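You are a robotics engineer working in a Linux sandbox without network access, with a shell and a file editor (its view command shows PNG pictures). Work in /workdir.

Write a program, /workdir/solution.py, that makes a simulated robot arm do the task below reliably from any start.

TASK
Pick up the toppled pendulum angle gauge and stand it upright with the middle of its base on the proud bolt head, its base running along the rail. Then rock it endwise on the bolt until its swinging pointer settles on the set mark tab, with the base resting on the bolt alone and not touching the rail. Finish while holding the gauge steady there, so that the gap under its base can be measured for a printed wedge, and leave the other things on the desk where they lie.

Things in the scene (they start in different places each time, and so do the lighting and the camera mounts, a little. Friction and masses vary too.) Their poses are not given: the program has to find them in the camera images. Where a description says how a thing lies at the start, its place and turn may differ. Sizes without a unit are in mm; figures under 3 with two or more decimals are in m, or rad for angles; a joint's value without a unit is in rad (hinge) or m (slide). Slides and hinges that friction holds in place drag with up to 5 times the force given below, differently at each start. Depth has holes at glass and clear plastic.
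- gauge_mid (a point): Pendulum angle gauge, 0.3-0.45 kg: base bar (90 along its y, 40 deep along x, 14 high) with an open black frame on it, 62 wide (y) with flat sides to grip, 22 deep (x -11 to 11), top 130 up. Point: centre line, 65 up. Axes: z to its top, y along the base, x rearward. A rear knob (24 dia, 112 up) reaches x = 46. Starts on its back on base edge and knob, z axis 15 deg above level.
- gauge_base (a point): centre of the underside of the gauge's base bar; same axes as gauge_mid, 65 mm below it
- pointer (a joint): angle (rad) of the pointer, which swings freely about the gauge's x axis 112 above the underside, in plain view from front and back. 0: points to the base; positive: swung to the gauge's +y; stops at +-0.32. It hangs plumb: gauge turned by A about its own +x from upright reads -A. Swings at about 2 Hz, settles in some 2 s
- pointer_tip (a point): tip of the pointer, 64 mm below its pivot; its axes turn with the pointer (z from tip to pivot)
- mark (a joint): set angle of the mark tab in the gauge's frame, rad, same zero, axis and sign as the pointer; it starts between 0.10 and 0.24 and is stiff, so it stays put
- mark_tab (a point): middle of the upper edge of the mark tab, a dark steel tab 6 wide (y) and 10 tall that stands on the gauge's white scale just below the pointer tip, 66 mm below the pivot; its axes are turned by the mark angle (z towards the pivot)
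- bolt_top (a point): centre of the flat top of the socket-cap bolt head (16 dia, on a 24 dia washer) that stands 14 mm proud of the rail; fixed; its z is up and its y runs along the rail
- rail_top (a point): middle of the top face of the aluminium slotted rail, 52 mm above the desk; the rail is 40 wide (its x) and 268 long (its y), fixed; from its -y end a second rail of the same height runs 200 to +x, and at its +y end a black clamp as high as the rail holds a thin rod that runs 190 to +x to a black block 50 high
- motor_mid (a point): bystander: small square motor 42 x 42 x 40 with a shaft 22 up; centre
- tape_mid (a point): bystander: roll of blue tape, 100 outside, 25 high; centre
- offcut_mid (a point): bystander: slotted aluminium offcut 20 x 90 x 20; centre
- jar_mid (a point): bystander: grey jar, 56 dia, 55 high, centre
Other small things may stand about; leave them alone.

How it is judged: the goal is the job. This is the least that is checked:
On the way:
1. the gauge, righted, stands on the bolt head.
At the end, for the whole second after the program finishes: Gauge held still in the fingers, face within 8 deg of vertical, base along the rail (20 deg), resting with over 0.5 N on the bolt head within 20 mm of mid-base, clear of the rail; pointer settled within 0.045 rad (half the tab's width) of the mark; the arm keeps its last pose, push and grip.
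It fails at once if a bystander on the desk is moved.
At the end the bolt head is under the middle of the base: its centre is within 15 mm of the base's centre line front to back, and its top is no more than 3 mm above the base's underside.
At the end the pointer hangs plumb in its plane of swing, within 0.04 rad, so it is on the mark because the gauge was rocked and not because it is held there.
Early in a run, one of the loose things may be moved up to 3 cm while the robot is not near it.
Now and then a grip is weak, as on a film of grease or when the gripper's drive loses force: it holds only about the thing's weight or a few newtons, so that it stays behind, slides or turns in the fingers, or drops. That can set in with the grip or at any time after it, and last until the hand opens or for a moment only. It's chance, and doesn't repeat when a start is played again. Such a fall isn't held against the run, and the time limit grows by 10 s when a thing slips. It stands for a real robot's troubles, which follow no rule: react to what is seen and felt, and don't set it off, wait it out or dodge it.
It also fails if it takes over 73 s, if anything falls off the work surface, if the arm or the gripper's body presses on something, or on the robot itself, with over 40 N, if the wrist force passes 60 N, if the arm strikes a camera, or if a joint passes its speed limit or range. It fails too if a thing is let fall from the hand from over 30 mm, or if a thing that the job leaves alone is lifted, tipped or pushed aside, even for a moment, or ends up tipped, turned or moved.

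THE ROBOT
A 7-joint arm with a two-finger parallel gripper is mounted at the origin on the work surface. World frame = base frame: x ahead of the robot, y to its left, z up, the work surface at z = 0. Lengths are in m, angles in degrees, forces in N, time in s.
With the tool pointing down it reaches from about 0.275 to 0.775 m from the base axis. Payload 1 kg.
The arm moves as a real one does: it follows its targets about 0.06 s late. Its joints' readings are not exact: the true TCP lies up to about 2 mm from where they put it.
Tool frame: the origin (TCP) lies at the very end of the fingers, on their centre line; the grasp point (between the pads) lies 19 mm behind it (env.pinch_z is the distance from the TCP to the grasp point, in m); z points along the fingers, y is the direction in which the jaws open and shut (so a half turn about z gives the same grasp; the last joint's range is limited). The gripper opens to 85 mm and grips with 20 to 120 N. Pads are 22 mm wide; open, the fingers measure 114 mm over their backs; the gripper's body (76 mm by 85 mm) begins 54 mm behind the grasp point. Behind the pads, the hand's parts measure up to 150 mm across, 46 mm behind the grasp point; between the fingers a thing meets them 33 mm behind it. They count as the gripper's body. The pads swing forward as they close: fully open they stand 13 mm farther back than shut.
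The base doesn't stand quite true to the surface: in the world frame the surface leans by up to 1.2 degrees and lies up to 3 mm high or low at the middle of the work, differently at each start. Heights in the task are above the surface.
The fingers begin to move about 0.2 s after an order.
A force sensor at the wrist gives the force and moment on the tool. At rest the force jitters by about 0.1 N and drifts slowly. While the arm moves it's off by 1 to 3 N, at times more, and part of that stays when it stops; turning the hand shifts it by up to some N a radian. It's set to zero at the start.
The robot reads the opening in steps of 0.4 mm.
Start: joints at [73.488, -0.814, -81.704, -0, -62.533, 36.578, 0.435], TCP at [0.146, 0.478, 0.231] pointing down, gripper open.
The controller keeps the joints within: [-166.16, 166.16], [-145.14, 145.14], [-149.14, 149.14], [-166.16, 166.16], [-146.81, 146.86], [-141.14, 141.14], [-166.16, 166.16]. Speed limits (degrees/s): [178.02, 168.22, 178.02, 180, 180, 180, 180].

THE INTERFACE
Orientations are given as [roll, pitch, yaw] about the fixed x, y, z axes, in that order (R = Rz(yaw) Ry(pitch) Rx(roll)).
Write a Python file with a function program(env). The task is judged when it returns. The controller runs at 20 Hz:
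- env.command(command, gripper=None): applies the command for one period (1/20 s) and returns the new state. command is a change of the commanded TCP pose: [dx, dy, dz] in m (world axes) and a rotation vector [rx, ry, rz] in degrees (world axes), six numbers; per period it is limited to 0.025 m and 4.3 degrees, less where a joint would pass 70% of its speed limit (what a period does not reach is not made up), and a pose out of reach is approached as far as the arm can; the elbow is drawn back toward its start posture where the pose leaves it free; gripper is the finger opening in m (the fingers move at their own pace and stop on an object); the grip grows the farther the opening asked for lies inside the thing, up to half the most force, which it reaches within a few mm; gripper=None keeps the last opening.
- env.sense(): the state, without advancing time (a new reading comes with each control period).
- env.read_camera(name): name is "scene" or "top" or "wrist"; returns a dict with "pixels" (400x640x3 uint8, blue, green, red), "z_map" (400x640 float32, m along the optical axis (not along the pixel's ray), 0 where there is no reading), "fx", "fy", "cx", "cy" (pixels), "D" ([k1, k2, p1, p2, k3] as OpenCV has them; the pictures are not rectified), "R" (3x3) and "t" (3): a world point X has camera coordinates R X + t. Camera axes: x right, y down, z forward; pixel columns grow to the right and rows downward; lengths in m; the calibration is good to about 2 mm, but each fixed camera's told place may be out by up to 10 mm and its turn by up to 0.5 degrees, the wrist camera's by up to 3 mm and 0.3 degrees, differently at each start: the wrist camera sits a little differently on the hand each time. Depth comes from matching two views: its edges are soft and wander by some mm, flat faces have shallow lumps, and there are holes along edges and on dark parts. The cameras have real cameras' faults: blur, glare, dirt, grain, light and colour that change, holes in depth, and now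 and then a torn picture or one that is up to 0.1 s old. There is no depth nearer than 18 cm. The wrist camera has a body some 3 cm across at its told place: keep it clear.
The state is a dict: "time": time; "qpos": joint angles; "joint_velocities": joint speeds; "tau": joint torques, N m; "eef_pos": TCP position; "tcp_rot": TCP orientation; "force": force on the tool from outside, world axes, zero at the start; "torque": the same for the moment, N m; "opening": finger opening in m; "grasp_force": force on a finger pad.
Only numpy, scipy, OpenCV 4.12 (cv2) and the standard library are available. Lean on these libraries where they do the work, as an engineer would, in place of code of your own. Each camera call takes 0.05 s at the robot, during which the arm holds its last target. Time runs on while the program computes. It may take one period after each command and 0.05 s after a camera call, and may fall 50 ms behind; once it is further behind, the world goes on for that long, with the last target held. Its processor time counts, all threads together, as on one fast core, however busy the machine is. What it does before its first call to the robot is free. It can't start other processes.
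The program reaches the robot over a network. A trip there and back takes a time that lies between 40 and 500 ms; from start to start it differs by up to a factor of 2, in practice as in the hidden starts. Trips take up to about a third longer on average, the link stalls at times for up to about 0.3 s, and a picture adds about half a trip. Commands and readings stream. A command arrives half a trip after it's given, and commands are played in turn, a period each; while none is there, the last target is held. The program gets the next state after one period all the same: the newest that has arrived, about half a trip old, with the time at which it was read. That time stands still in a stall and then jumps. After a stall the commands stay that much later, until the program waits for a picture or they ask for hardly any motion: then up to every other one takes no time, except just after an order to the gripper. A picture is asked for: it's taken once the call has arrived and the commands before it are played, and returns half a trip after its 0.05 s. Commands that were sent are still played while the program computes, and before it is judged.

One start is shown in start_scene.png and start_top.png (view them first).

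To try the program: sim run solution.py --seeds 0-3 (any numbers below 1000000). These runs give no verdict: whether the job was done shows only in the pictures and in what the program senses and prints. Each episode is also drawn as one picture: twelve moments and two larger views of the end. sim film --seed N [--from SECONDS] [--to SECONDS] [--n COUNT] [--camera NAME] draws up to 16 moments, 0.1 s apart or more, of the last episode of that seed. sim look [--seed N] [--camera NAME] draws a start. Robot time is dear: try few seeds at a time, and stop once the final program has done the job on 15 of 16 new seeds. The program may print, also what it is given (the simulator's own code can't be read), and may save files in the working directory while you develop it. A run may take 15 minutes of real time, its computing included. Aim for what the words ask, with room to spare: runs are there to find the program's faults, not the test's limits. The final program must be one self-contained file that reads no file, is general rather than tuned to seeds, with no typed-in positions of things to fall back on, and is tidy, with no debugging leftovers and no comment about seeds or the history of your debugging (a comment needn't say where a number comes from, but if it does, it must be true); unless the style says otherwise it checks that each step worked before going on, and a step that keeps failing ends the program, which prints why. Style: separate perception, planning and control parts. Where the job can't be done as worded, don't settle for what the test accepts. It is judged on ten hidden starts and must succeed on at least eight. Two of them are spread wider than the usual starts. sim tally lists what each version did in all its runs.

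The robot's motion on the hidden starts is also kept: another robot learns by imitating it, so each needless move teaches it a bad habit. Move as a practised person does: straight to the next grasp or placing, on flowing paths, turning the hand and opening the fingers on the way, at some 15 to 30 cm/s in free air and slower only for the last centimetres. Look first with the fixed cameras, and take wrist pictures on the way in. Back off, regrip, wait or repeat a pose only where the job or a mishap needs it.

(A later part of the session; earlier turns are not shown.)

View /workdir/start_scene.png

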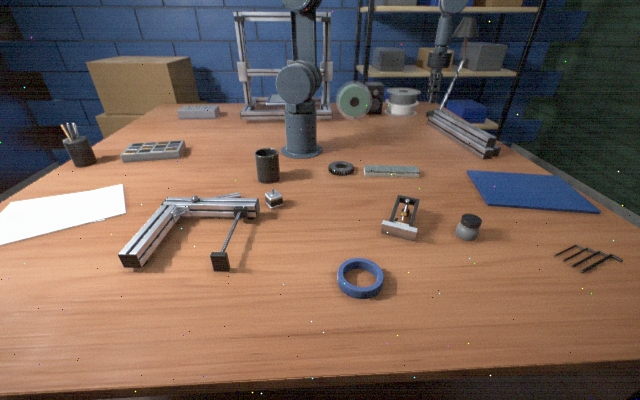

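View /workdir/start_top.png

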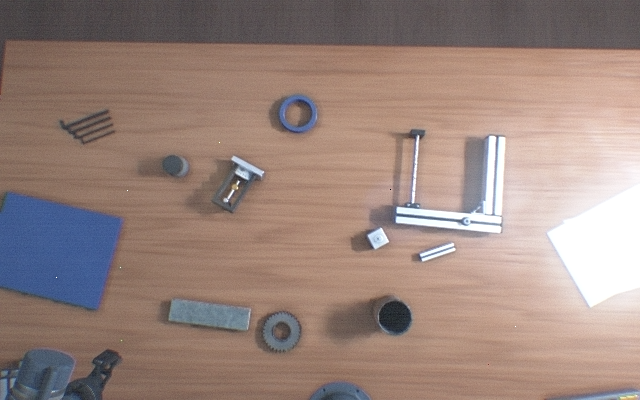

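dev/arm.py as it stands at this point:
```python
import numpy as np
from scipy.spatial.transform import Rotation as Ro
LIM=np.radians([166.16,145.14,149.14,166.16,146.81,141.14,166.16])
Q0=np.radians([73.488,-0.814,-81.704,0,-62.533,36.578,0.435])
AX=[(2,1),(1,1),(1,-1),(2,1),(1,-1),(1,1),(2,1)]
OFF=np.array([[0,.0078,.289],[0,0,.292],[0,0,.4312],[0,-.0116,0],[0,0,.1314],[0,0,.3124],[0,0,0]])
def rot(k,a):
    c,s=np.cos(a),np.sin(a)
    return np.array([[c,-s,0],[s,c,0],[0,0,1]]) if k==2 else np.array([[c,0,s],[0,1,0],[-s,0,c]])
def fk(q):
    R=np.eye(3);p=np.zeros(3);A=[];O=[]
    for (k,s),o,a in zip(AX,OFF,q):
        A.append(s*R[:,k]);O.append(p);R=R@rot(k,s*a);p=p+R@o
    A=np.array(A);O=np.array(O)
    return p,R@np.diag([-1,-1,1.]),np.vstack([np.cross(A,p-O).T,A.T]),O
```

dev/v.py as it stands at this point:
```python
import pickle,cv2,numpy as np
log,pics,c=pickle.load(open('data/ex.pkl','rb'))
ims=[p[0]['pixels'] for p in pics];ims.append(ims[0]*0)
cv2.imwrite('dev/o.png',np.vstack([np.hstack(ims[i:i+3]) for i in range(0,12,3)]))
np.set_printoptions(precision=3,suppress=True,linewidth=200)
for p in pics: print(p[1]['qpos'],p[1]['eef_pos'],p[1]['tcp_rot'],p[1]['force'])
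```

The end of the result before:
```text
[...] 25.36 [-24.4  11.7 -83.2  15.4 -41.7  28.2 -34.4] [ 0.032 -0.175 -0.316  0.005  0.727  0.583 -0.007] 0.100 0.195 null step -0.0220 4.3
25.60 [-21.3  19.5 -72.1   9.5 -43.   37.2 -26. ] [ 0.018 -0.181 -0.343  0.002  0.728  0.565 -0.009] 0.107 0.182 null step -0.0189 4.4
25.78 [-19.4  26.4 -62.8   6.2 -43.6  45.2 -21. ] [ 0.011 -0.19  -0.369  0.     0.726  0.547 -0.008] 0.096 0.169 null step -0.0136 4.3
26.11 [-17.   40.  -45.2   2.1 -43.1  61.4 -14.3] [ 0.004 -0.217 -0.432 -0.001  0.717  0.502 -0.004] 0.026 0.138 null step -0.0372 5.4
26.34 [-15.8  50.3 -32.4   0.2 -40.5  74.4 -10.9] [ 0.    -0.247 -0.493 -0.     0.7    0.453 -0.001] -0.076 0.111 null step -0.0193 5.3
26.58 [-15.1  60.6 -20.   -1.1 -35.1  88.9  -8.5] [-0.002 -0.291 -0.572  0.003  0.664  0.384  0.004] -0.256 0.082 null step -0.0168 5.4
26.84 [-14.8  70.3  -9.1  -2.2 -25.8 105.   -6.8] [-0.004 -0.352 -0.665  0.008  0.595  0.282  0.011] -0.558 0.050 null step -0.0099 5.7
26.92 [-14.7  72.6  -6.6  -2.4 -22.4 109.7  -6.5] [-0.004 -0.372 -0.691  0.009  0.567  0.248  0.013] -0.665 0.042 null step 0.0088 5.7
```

```bash
cd /workdir; cat > dev/feas.py <<'E'
import sys;sys.path.insert(0,'dev')
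from arm import *
np.set_printoptions(precision=0,suppress=True,linewidth=200)
from scipy.spatial.transform import Slerp
def track(q,p1,R1,n=30):
    p0,R0,_,_=fk(q);sl=Slerp([0,1],Ro.from_matrix([R0,R1]));sm=1
    for i in range(1,n+6):
        u=min(1,i/n);pt=p0+(p1-p0)*u;Rt=sl(u).as_matrix()
        for k in range(2):
            p,R,J,O=fk(q);e=np.r_[pt-p,Ro.from_matrix(Rt@R.T).as_rotvec()]
            Ji=J.T@np.linalg.inv(J@J.T+1e-4*np.eye(6));q=q+Ji@e+.04*(np.eye(7)-Ji@J)@(Q0-q)
        sm=min(sm,np.linalg.svd(J)[1][-1])
    return q,sm,np.linalg.norm(fk(q)[0]-p1)
def ori(yaw,tilt,rock=0): return (Ro.from_euler('z',yaw,degrees=True)*Ro.from_euler('x',rock,degrees=True)*Ro.from_euler('y',-tilt,degrees=True)*Ro.from_euler('x',180,degrees=True)).as_matrix()
qs,_,_=track(Q0,np.array([.55,0,.25]),ori(0,0))
for x,y,yaw in[(.42,-.1,10),(.47,-.3,0),(.47,-.08,12),(.5,-.15,-10),(.56,-.2,15),(.65,-.2,-10),(.68,-.3,15)]:
  for tilt in(-45,-35,30,40,50,55,60):
    q,sm,e=track(qs,np.array([x,y,.15]),ori(yaw,tilt));q2,sm2,e2=track(q,np.array([x,y,.15]),ori(yaw,tilt,-12*np.sign(tilt)),10)
    print(x,y,yaw,tilt,np.degrees(q),np.degrees(q2),'%.3f %.3f'%(min(sm,sm2),max(e,e2)))
print('pick')
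for r in(.55,.62,.7,.75):
  for tilt in(-40,-30,-20,-10,30,45):
    q,sm,e=track(qs,np.array([r,0,.04]),ori(0,tilt));print(r,tilt,np.degrees(q),'%.3f %.3f'%(sm,e))
E
python3 dev/feas.py
```

```text
0.42 -0.1 10 -45 [ -3.  34. -62. -12. -63.  65. -17.] [ -8.  36. -59.  -6. -62.  69. -25.] 0.174 0.000
0.42 -0.1 10 -35 [ -4.  24. -70.  -9. -64.  56. -17.] [-10.  28. -66.  -3. -63.  60. -25.] 0.184 0.000
0.42 -0.1 10 30 [ -33.  -43. -129.   21.  -65.    7.  -46.] [ -17.  -51. -133.    4.  -68.   -2.  -30.] 0.108 0.000
0.42 -0.1 10 40 [ -46.  -55. -141.   34.  -66.    7.  -60.] [ -32.  -65. -145.   20.  -69.   -5.  -49.] 0.084 0.000
0.42 -0.1 10 50 [ -60.  -67. -152.   47.  -70.    9.  -74.] [ -54.  -80. -156.   41.  -76.   -4.  -71.] 0.084 0.000
0.42 -0.1 10 55 [ -68.  -71. -157.   54.  -74.    9.  -81.] [ -66.  -81. -161.   51.  -84.   -7.  -83.] 0.084 0.000
0.42 -0.1 10 60 [ -76.  -71. -162.   60.  -79.    8.  -88.] [ -76.  -78. -164.   60.  -91.   -8.  -95.] 0.080 0.000
0.47 -0.3 0 -45 [-21.  53. -38. -19. -47.  83. -28.] [-25.  57. -33. -13. -43.  92. -35.] 0.114 0.000
0.47 -0.3 0 -35 [-22.  44. -46. -15. -51.  71. -27.] [-27.  48. -40.  -8. -48.  79. -34.] 0.133 0.000
0.47 -0.3 0 30 [ -49.  -14. -110.   25.  -51.   14.  -56.] [ -41.  -22. -117.   13.  -49.    7.  -49.] 0.169 0.000
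0.47 -0.3 0 40 [ -56.  -20. -120.   38.  -47.   14.  -70.] [ -49.  -30. -129.   30.  -41.    9.  -67.] 0.151 0.000
0.47 -0.3 0 50 [ -63.  -25. -130.   52.  -41.   19.  -85.] [ -57.  -37. -140.   49.  -30.   18.  -87.] 0.134 0.000
0.47 -0.3 0 55 [ -66.  -26. -135.   60.  -38.   22.  -93.] [ -59.  -38. -145.   59.  -26.   23.  -97.] 0.119 0.000
0.47 -0.3 0 60 [ -68.  -26. -139.   67.  -35.   26. -101.] [ -62.  -38. -148.   68.  -23.   28. -106.] 0.109 0.000
0.47 -0.08 12 -45 [ -1.  41. -52. -12. -58.  73. -17.] [ -5.  44. -49.  -5. -56.  77. -24.] 0.155 0.000
0.47 -0.08 12 -35 [ -2.  32. -61.  -9. -60.  62. -16.] [ -8.  35. -57.  -2. -59.  66. -24.] 0.169 0.000
0.47 -0.08 12 30 [ -25.  -34. -124.   19.  -60.    7.  -41.] [ -11.  -40. -128.    2.  -61.   -1.  -26.] 0.126 0.000
0.47 -0.08 12 40 [ -35.  -45. -136.   32.  -57.    6.  -55.] [ -21.  -53. -140.   15.  -58.   -4.  -42.] 0.095 0.000
0.47 -0.08 12 50 [ -45.  -58. -149.   45.  -55.   10.  -69.] [ -35.  -71. -154.   34.  -56.    2.  -61.] 0.095 0.000
0.47 -0.08 12 55 [ -51.  -64. -155.   52.  -55.   12.  -75.] [ -44.  -79. -161.   44.  -59.    2.  -71.] 0.080 0.000
0.47 -0.08 12 60 [ -56.  -69. -161.   59.  -57.   13.  -81.] [ -54.  -82. -166.   54.  -66.    1.  -82.] 0.071 0.000
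0.5 -0.15 -10 -45 [-14.  51. -39.  -4. -50.  85.  -5.] [-18.  52. -39.   3. -48.  87. -12.] 0.132 0.000
0.5 -0.15 -10 -35 [-14.  41. -49.  -3. -54.  71.  -5.] [-20.  42. -48.   5. -53.  74. -12.] 0.150 0.000
0.5 -0.15 -10 30 [ -21.  -27. -119.    6.  -56.    3.  -13.] [  -6.  -27. -121.  -15.  -57.    1.    6.] 0.153 0.000
0.5 -0.15 -10 40 [ -24.  -38. -131.   12.  -54.   -6.  -19.] [  -6.  -38. -132.  -16.  -57.   -9.    7.] 0.100 0.000
0.5 -0.15 -10 50 [ -30.  -51. -144.   23.  -50.   -9.  -31.] [  -7.  -49. -143.  -17.  -56.  -19.    7.] 0.054 0.000
0.5 -0.15 -10 55 [ -32.  -60. -152.   30.  -46.   -6.  -37.] [  -8.  -54. -148.  -17.  -55.  -23.    6.] 0.034 0.000
0.5 -0.15 -10 60 [ -35.  -72. -161.   36.  -43.   -4.  -42.] [ -10.  -59. -153.  -14.  -55.  -29.    3.] 0.015 0.000
0.56 -0.2 15 -45 [ -8.  60. -30. -22. -39.  92. -31.] [-12.  65. -23. -16. -33. 103. -39.] 0.087 0.000
0.56 -0.2 15 -35 [-10.  50. -39. -17. -46.  77. -30.] [-14.  55. -32. -10. -41.  88. -36.] 0.110 0.000
0.56 -0.2 15 30 [ -35.   -6. -103.   25.  -49.   16.  -57.] [ -28.  -14. -111.   15.  -46.    8.  -52.] 0.186 0.000
0.56 -0.2 15 40 [ -42.  -11. -113.   38.  -45.   15.  -71.] [ -36.  -20. -122.   32.  -39.    9.  -71.] 0.167 0.000
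0.56 -0.2 15 50 [ -48.  -14. -122.   54.  -41.   17.  -87.] [ -43.  -25. -132.   52.  -31.   16.  -92.] 0.155 0.000
0.56 -0.2 15 55 [ -51.  -15. -126.   61.  -38.   20.  -95.] [ -46.  -25. -135.   62.  -28.   20. -102.] 0.145 0.000
0.56 -0.2 15 60 [ -53.  -15. -130.   69.  -36.   23. -104.] [ -49.  -23. -138.   71.  -26.   24. -112.] 0.138 0.000
0.65 -0.2 -10 -45 [-15.  66. -33.  -4.  -1. 125.  -5.] [-18.  82.  -7.   3.   8. 145. -12.] 0.008 0.097
0.65 -0.2 -10 -35 [-15.  82.   4.  -4. -21. 116.  -7.] [-19.  95.  17.   7.   8. 146.  -9.] 0.003 0.028
0.65 -0.2 -10 30 [-20.   3. -95.   6. -43.   9. -12.] [-10.   3. -96. -13. -44.   7.   2.] 0.189 0.000
0.65 -0.2 -10 40 [ -22.   -4. -106.   12.  -40.   -0.  -18.] [ -11.   -5. -108.  -14.  -41.   -4.    2.] 0.139 0.000
0.65 -0.2 -10 50 [ -25.  -11. -118.   26.  -33.   -7.  -33.] [ -13.  -11. -119.  -15.  -35.  -13.    3.] 0.066 0.000
0.65 -0.2 -10 55 [ -26.  -14. -125.   42.  -24.   -4.  -50.] [ -13.  -14. -124.  -17.  -30.  -15.    5.] 0.032 0.000
0.65 -0.2 -10 60 [ -25.  -17. -133.   70.  -10.    4.  -77.] [ -18.  -16. -129.   13.  -23.  -17.  -28.] 0.007 0.000
0.68 -0.3 15 -45 [-20. 172. 115. -43.  81. 235. -65.] [-13. 237. 210.  30.  66. 266.  -3.] 0.003 1.086
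0.68 -0.3 15 -35 [-16.  94.  22. -23. -10. 125. -43.] [ -21.  -14. -158.   -3.   47.  118.  -28.] 0.011 0.639
0.68 -0.3 15 30 [-36.  22. -74.  25. -41.  25. -58.] [-31.  14. -84.  17. -39.  15. -56.] 0.183 0.000
0.68 -0.3 15 40 [-41.  18. -83.  38. -39.  20. -70.] [-37.  11. -93.  34. -36.  12. -73.] 0.189 0.000
0.68 -0.3 15 50 [-45.  16. -92.  53. -38.  18. -85.] [ -42.    9. -100.   54.  -32.   13.  -94.] 0.189 0.000
0.68 -0.3 15 55 [-47.  16. -95.  61. -37.  19. -94.] [ -45.   10. -104.   64.  -31.   15. -105.] 0.190 0.000
0.68 -0.3 15 60 [ -49.   17.  -99.   69.  -36.   20. -102.] [ -47.   11. -106.   74.  -31.   17. -115.] 0.190 0.000
pick
0.55 -40 [  0.  57. -41.   0. -46.  76.   0.] 0.132 0.000
0.55 -30 [  0.  46. -53.   0. -50.  61.   0.] 0.155 0.000
0.55 -20 [  0.  36. -65.   0. -51.  48.   0.] 0.175 0.000
0.55 -10 [  0.  25. -77.   0. -52.  36.   0.] 0.188 0.000
0.55 30 [   1.  -13. -123.   -1.  -46.   -6.    1.] 0.135 0.000
0.55 45 [   1.  -24. -138.   -3.  -42.  -21.    4.] 0.038 0.000
0.62 -40 [  0.  73. -20.   0. -29.  98.   0.] 0.076 0.000
0.62 -30 [  0.  60. -35.   0. -40.  76.   0.] 0.115 0.000
0.62 -20 [  0.  48. -49.   0. -45.  59.   0.] 0.145 0.000
0.62 -10 [  0.  37. -62.   0. -47.  44.   0.] 0.169 0.000
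0.62 30 [   1.   -0. -111.   -0.  -41.   -2.    1.] 0.158 0.000
0.62 45 [   1.   -8. -126.   -2.  -35.  -18.    3.] 0.043 0.000
0.7 -40 [  0.  71. -38.   0.  15. 126.   0.] 0.011 0.098
0.7 -30 [  0.  87.  -2.   0.  -2. 119.   0.] 0.005 0.002
0.7 -20 [  0.  65. -26.   0. -31.  78.   0.] 0.090 0.000
0.7 -10 [  0.  52. -43.   0. -39.  57.   0.] 0.130 0.000
0.7 30 [  0.  14. -97.  -0. -37.   2.   1.] 0.187 0.000
0.7 45 [   1.    6. -112.   -2.  -31.  -14.    2.] 0.056 0.000
0.75 -40 [  0. 217. 176.   0.  68. 246.   1.] 0.012 0.926
0.75 -30 [   0.   14. -117.    0.   15.   93.    0.] 0.010 0.399
0.75 -20 [  0.  82.  -7.   0.  -1. 110.   0.] 0.005 0.005
0.75 -10 [  0.  63. -28.   0. -30.  69.   0.] 0.092 0.000
0.75 30 [  0.  22. -87.  -0. -35.   6.   1.] 0.188 0.000
0.75 45 [   1.   15. -103.   -1.  -29.  -11.    2.] 0.069 0.000
```

```bash
cd /workdir; cat > dev/v.py <<'E'
import pickle,cv2,numpy as np
def hm(c):
    z=c['z_map'];v,u=np.mgrid[:400,:640]
    P=np.dstack([(u-c['cx'])/c['fx']*z,(v-c['cy'])/c['fy']*z,z]);W=(P-c['t'])@c['R']
    m=(z>0)&(abs(W[...,2])<.03)&(W[...,0]>.2)&(W[...,0]<.85)&(abs(W[...,1])<.5)
    for i in range(5):
        A=np.c_[W[m][:,:2],np.ones(m.sum())];k=np.linalg.lstsq(A,W[m][:,2],rcond=None)[0];h=W[...,2]-W[...,:2]@k[:2]-k[2];m&=abs(h)<.012-i*.002
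    print(k.round(4),np.std(h[m]).round(4))
    o=cv2.applyColorMap(np.clip((h+.01)/.09*255,0,255).astype('u1'),cv2.COLORMAP_TURBO);o[z==0]=0;return o
o=[]
for k in range(8):
    d=pickle.load(open(f'data/g{k}.pkl','rb'));c=d['top'];o.append(cv2.resize(hm(c)[50:260,140:510],None,fx=1.7,fy=1.7,interpolation=0));hm(d['wrist'])
o.append(o[0]*0)
cv2.imwrite('dev/o.png',np.vstack([np.hstack(o[i:i+3]) for i in range(0,9,3)]))
log,pics,c=pickle.load(open('data/ex.pkl','rb'))
o=[hm(pics[i][0]) for i in (0,1,3,4,7,9)]
cv2.imwrite('dev/o2.png',np.vstack([np.hstack(o[i:i+3]) for i in range(0,6,3)]))
E
python3 dev/v.py
```

View /workdir/dev/o.png

View /workdir/dev/o2.png

```text
[-0.0046  0.0113  0.0052] 0.0021
[-0.0034  0.0075  0.0076] 0.001
[-0.0145 -0.0017  0.0001] 0.0021
[-0.0122 -0.0088  0.012 ] 0.001
[-0.0174  0.0052  0.0034] 0.0021
[-0.0168 -0.0063  0.0129] 0.001
[ 0.0167 -0.0003 -0.0101] 0.0021
[ 0.0182  0.001  -0.0072] 0.001
[ 0.0039  0.0162 -0.0006] 0.0021
[0.0069 0.0093 0.0007] 0.001
[-0.013  -0.0021  0.017 ] 0.0021
[-0.0155 -0.002   0.0186] 0.001
[-0.002   0.0172 -0.0047] 0.0021
[0.0011 0.013  0.0007] 0.001
[ 0.0146  0.0154 -0.0142] 0.0021
[0.0102 0.0088 0.0012] 0.001
[-0.0054  0.0105  0.0078] 0.0009
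[-0.0052  0.0104  0.0078] 0.0008
[-0.0056  0.0105  0.0073] 0.0007
[-0.0014  0.0111  0.0056] 0.0008
[-0.0048  0.0146  0.0079] 0.0009
[-0.0038  0.0147  0.0069] 0.0009
```

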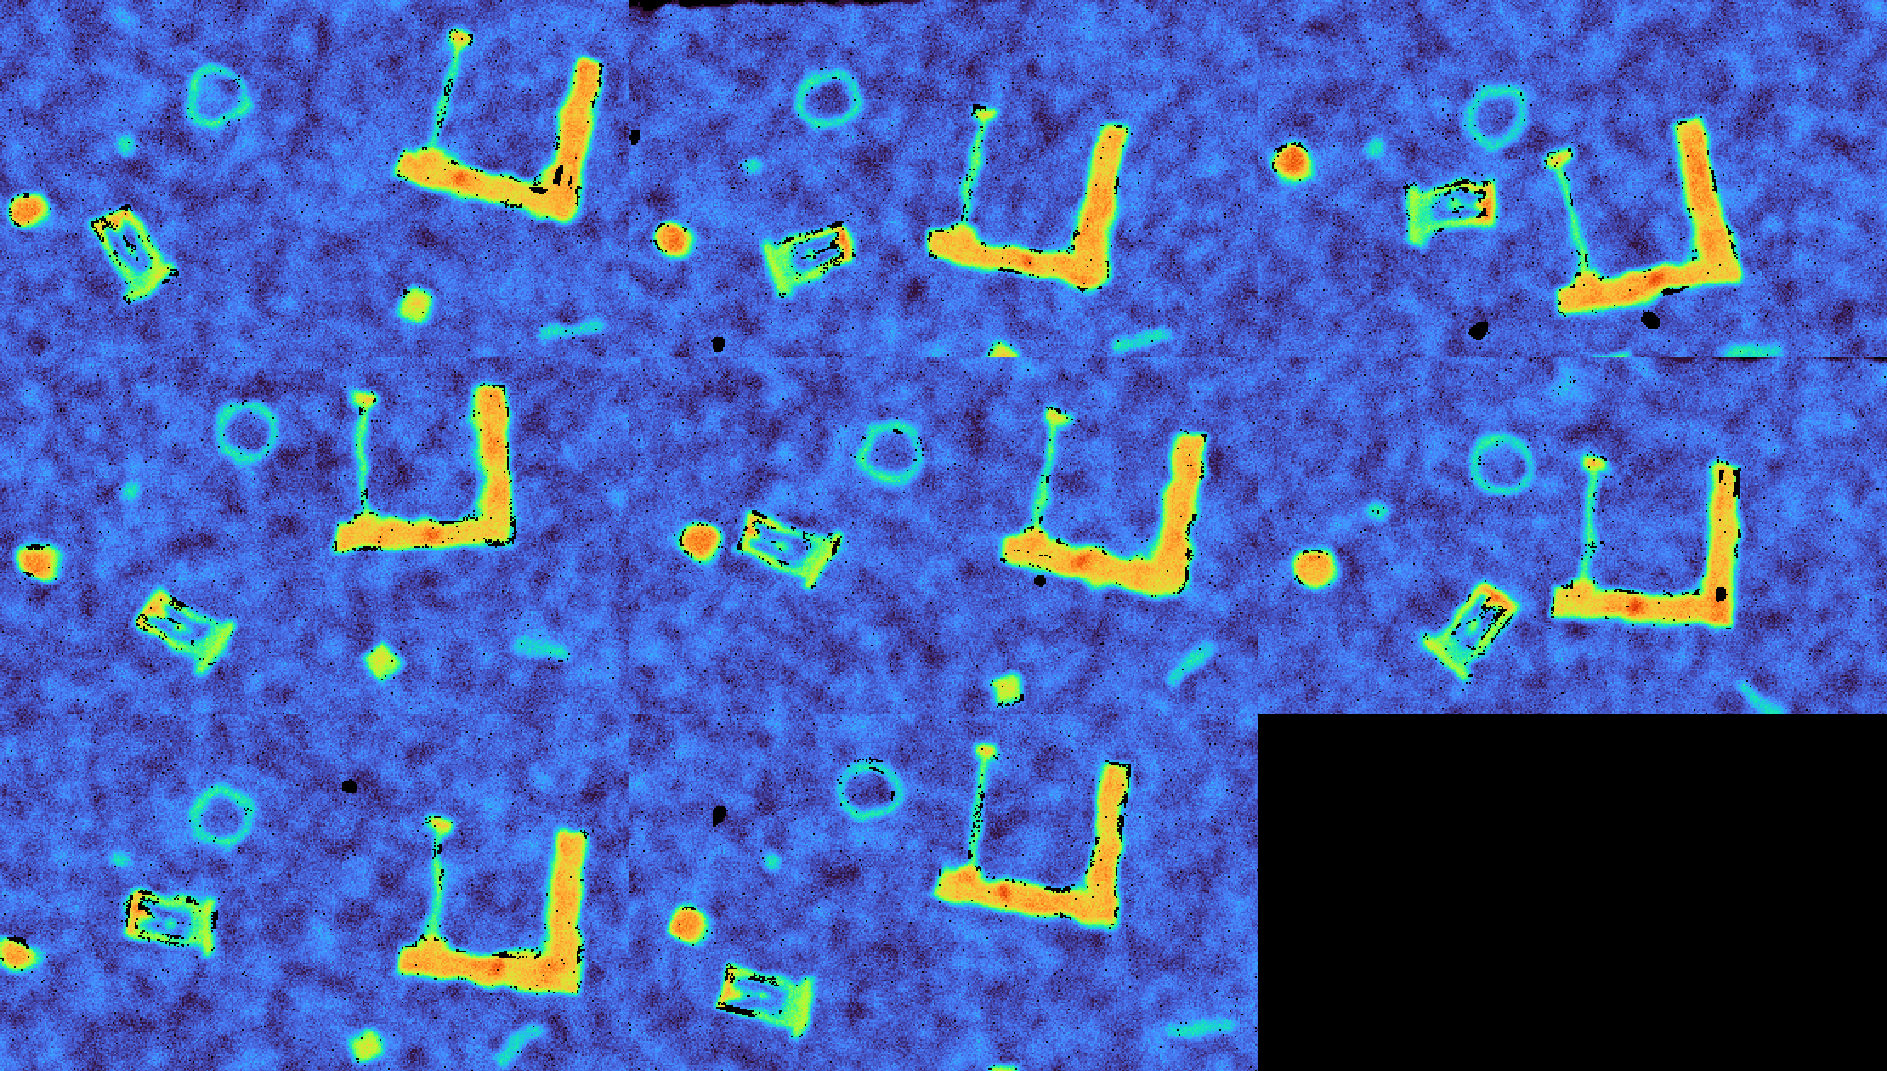

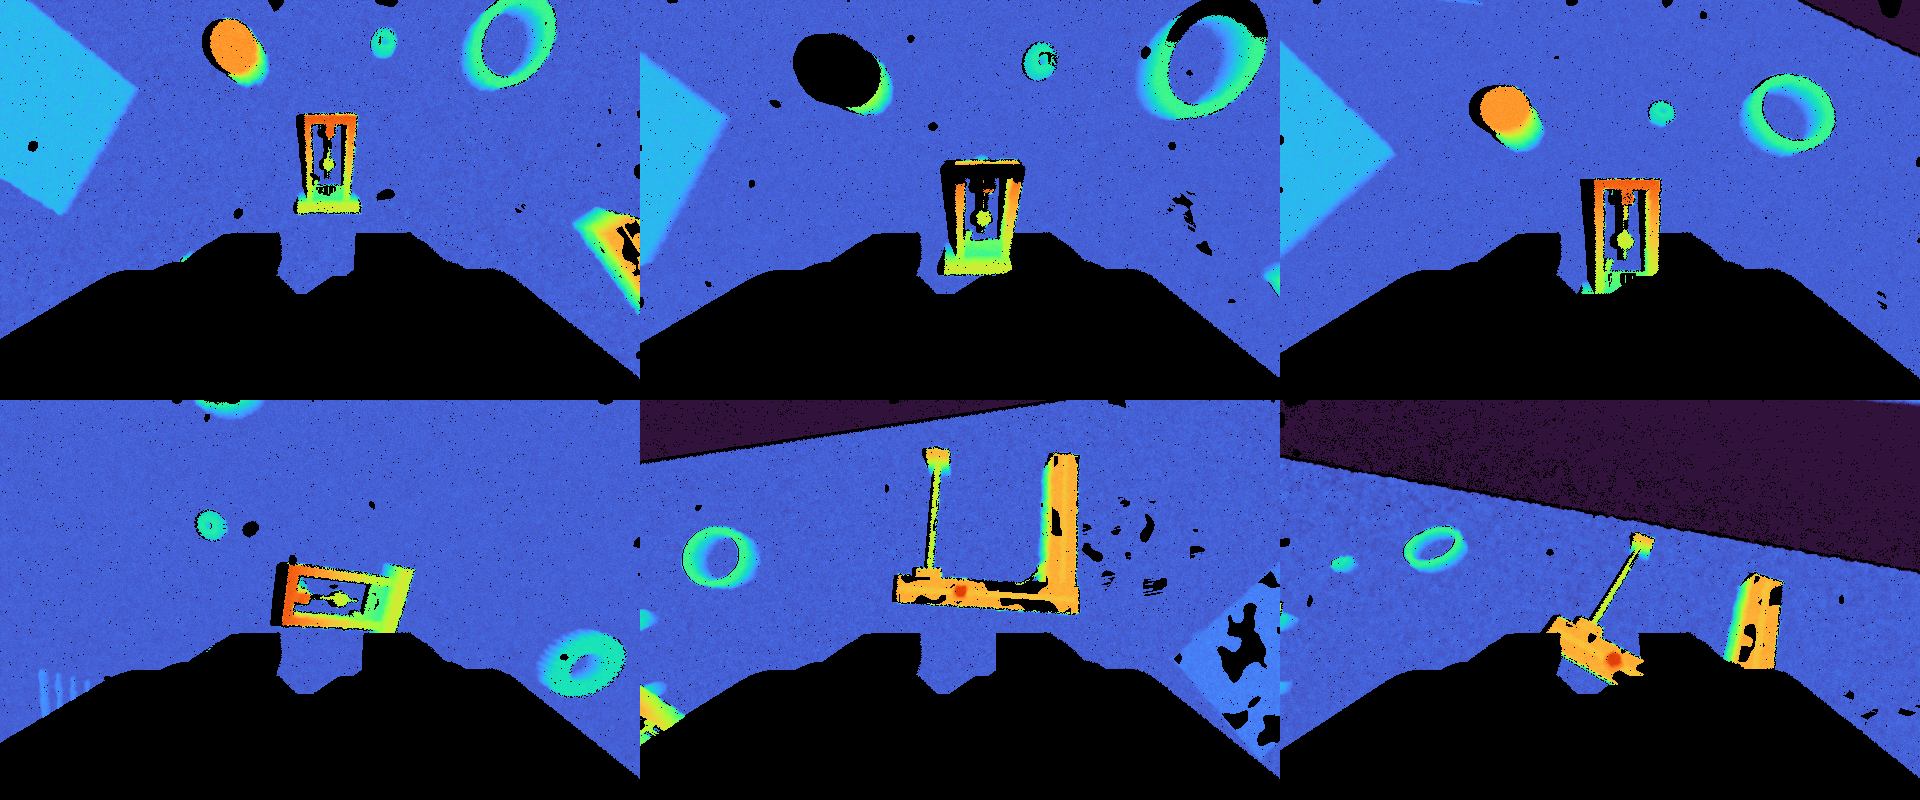

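```bash
cd /workdir; cat > dev/m.py <<'E'
import pickle,cv2,numpy as np
from scipy.spatial.transform import Rotation as Ro
from scipy.optimize import least_squares
np.set_printoptions(precision=4,suppress=True,linewidth=200)
log,pics,_=pickle.load(open('data/ex.pkl','rb'))
crop={1:(275,140,0,0),3:(280,160,630,0),4:(275,120,1260,0),5:(270,65,0,720),2:(280,110,630,720),0:(260,85,1260,720)}
def px(i,u,v):
    x,y,ou,ov=crop[i];return np.array([x+(u-ou+.5)/4.5-.5,y+(v-ov+.5)/4.5-.5])
# gauge +y is to the left in camera-top views
K={'tl':(-11,31,130),'tr':(-11,-31,130),'bl':(-20,45,0),'br':(-20,-45,0),'ul':(-20,45,14),'ur':(-20,-45,14),'rl':(11,31,130),'rr':(11,-31,130)}
obs={1:dict(tl=(183,127),tr=(493,125),rl=(182,91),rr=(467,90),bl=(133,604),br=(479,602),ul=(131,573),ur=(485,569)),
2:dict(tl=(783,1001),tr=(1180,998),rl=(783,909),rr=(1151,907),bl=(739,1353),br=(1083,1350),ul=(738,1334),ur=(1089,1332)),
0:dict(tl=(1458,860),tr=(1696,858),bl=(1430,1298),br=(1708,1295),ul=(1429,1261),ur=(1712,1259)),
4:dict(tl=(1295,470),tr=(1327,204),bl=(1786,562),br=(1884,222),ul=(1747,557),ur=(1843,214)),
3:dict(tl=(783,88),tr=(1082,86)),5:dict(ul=(294,833),ur=None)}
U={'hub':{1:(337,211),3:(938,173),4:(1392,356),5:(150,1366),2:(971,1079),0:(1578,934)},
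'bob':{1:(314,358),3:(927,368),4:(1562,360),5:(267,1198),2:(932,1170),0:(1571,1079)},
'tip':{1:(306,420),3:(924,454),4:(1634,363),5:(323,1120),2:(920,1208),0:(1567,1140)},
'tick':{1:(305,478),3:(924,536),4:(1702,372),5:(392,1047),2:(914,1249),0:(1568,1195)},
'scaletop':{1:(305,457),3:(924,503),4:(1673,368),5:(365,1078),2:(916,1233),0:(1568,1175)},
'tab':{1:(240,434),3:(851,477),4:(1632,426),5:(397,1151),0:(1515,1153)}}
def proj(c,X):
    p=X@c['R'].T+c['t'];return p[...,:2]/p[...,2:]*[c['fx'],c['fy']]+[c['cx'],c['cy']]
def res(x):
    R=Ro.from_rotvec(x[3:6]).as_matrix();o=[]
    for i,d in obs.items():
        if i==5: continue
        for k,uv in d.items(): o+=list(proj(pics[i][0],R@np.array(K[k])/1e3+x[:3])-px(i,*uv))
    return np.array(o)
x0=np.r_[.48,.27,.02,(Ro.from_euler('z',30,degrees=True)*Ro.from_euler('y',75,degrees=True)).as_rotvec()]
r=least_squares(res,x0);print(r.fun.round(1));x=r.x;R=Ro.from_rotvec(x[3:]).as_matrix();print(R,x[:3])
for k,d in U.items():
    f=least_squares(lambda p:np.concatenate([proj(pics[i][0],R@p/1e3+x[:3])-px(i,*uv) for i,uv in d.items() if i!=5]),[0,0,60.]);print(k,f.x.round(1),f.fun.round(1))
o=[]
for i,xp in[(3,-11),(3,-3),(1,-11),(4,-11),(0,-11)]:
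    z,y=np.mgrid[140:-10:-.2,50:-50:-.2];G=np.dstack([z*0+xp,y,z])/1e3
    uv=proj(pics[i][0],G@R.T+x[:3]).astype('f4');im=cv2.remap(pics[i][0]['pixels'],uv[...,0],uv[...,1],cv2.INTER_CUBIC)
    im[::50,::5]=(255,0,0);im[::5,::50]=(255,0,0);o.append(im)
cv2.imwrite('dev/o.png',np.hstack(o[:4]))
E
python3 dev/m.py
```

View /workdir/dev/o.png

```text
[-2.8 -1.  -1.  -0.4 -2.  -1.5 -1.7 -1.1 -2.4 -0.5 -2.8 -0.  -2.4 -1.8 -2.2 -0.8 -3.  -0.1 -1.7  0.7 -2.4 -1.5 -2.  -1.  -1.8 -0.9 -4.  -0.1 -2.4 -0.9 -2.3 -0.3 12.2  4.8 12.9  5.3  9.2  2.9  9.1
  3.7  9.1  3.2  9.6  3.7 -1.9  1.3 -0.7 -0.2 -1.2  0.6  0.3  1.4 -2.7  1.4 -1.5  1.4 -1.5 -1.7 -0.8 -1.1]
[[ 0.2225 -0.5019  0.8358]
 [ 0.1288  0.8649  0.4851]
 [-0.9664 -0.0003  0.2571]] [0.4757 0.2565 0.0258]
hub [-13.1  -0.1 112.5] [-2.8 -0.8 -2.2 -1.5 -1.5 -0.2 -3.2  0.1 11.7  4.2]
bob [-4.3  0.3 68.3] [-2.2 -0.4 -2.2 -1.2 -1.3  0.5 -2.4 -0.2 10.2  3.8]
tip [-2.1  0.4 47.4] [-2.  -0.5 -2.3 -0.9 -1.1  1.  -2.2 -0.3 10.   3.4]
tick [-4.  0. 29.] [-2.2 -0.3 -2.  -0.8 -1.2  0.6 -2.1 -0.2  9.5  3.2]
scaletop [-3.3  0.2 36.3] [-2.1 -0.7 -2.1 -0.8 -0.7  0.9 -2.1 -0.1  9.6  2.9]
tab [ 0.5 17.8 41.2] [-2.9 -1.1 -3.4 -1.3 -0.4  0.6  9.1  3.6]
```

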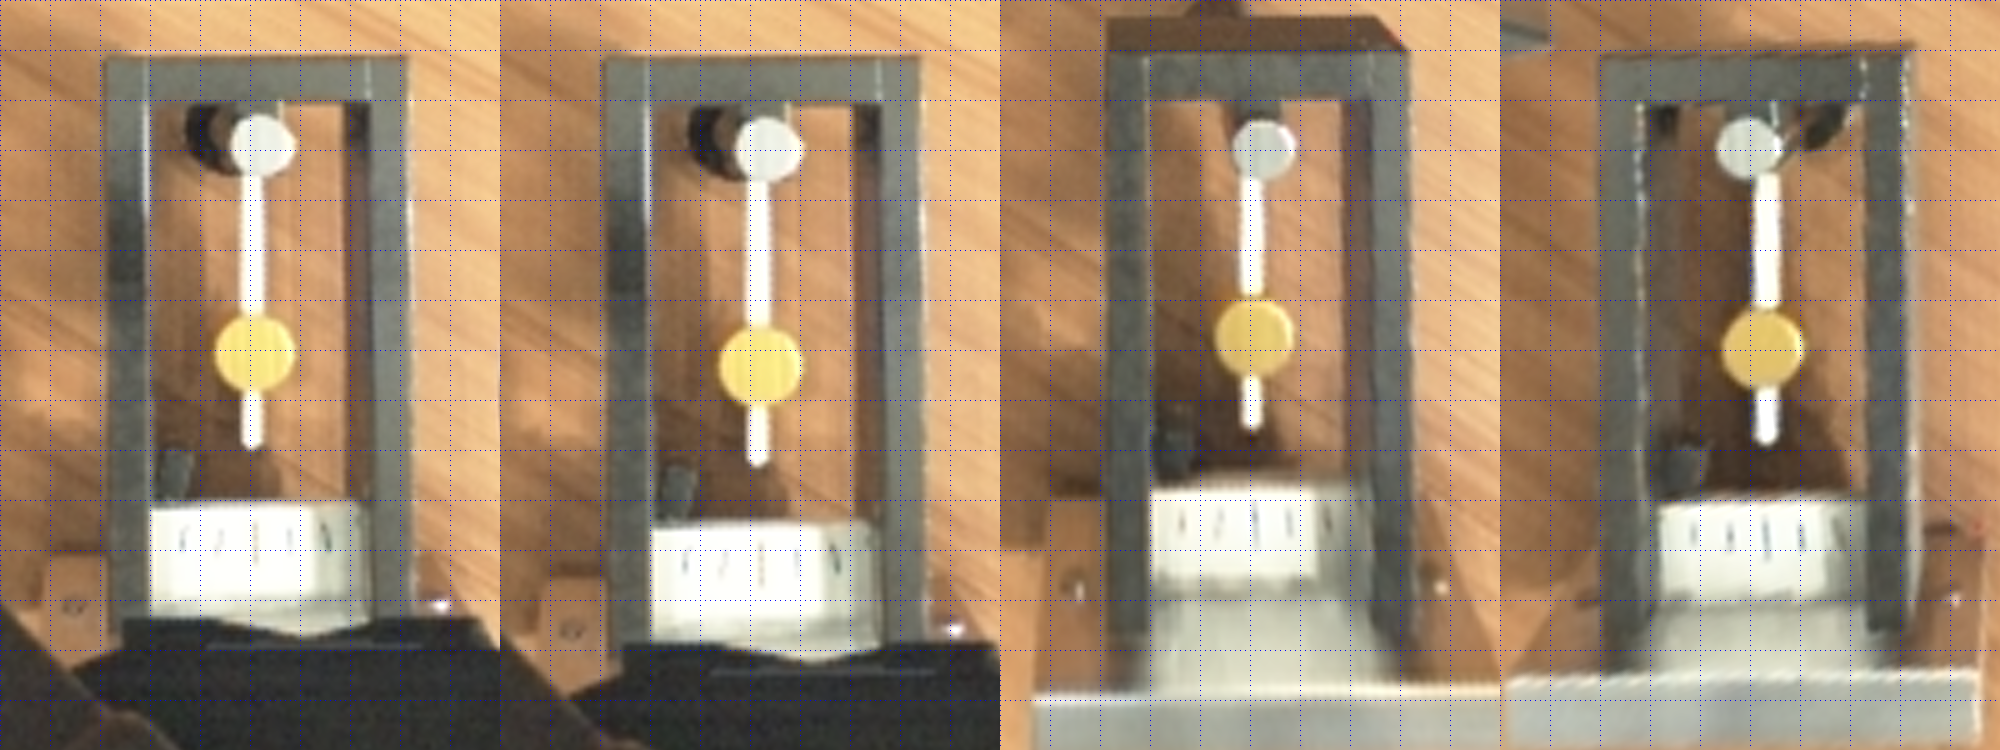

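```bash
cd /workdir; sed -i 's/if i==5: continue/if i in(0,5): continue/; s/if i!=5/if i not in(0,5)/' dev/m.py; python3 dev/m.py; cat > dev/v.py <<'E'
import pickle,cv2,numpy as np
log,pics,top=pickle.load(open('data/ex.pkl','rb'))
o=[]
for c in [top]+[pics[i][0] for i in (0,1,3,4,6)]:
    x,y=np.mgrid[.75:.4:-.0007,.5:.1:-.0007];X=np.dstack([x,y,x*0+.05]);p=X@c['R'].T+c['t'];uv=(p[...,:2]/p[...,2:]*[c['fx'],c['fy']]+[c['cx'],c['cy']]).astype('f4')
    im=cv2.remap(c['pixels'],uv[...,0],uv[...,1],1);im[::50,::3]=255;im[::3,::50]=255;o.append(im)
cv2.imwrite('dev/o2.png',np.vstack([np.hstack(o[:3]),np.hstack(o[3:])]))
E
python3 dev/v.py
```

View /workdir/dev/o2.png

```text
[-1.   0.1  0.4  0.1 -0.5 -0.2 -0.5 -0.5 -0.1  0.7 -0.5  0.6 -0.2 -0.6  0.  -0.3 -0.7  0.6 -0.   0.7 -0.4 -0.6 -0.6 -0.7  0.4  0.  -1.9  0.3 -0.1  0.  -0.2  0.1 -0.5 -0.3  0.3 -1.9  0.6 -1.1  1.7
 -0.9 -1.  -0.2 -0.2 -0.9  0.2 -0.4  0.7 -0.3]
[[ 0.2133 -0.5093  0.8337]
 [ 0.1277  0.8606  0.4931]
 [-0.9686  0.0013  0.2485]] [0.4759 0.2537 0.026 ]
hub [-13.5  -0.4 112.6] [-0.7  0.1 -0.1 -0.5 -0.3 -2.  -0.8  0.8]
bob [-4.5  0.3 68.5] [-0.4  0.3 -0.1 -0.3 -0.2 -1.1 -0.4  0.4]
tip [-2.4  0.5 47.8] [-0.1  0.1 -0.1 -0.1 -0.1 -0.6 -0.3  0.3]
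tick [-4.2  0.4 29.6] [-0.5  0.3  0.1 -0.2 -0.2 -0.9 -0.4  0.4]
scaletop [-3.6  0.5 37. ] [-0.3 -0.2 -0.  -0.2  0.2 -0.6 -0.3  0.4]
tab [-3.5 17.1 43.8] [-0.1  0.5 -0.3 -0.9  0.7 -0.4]
```

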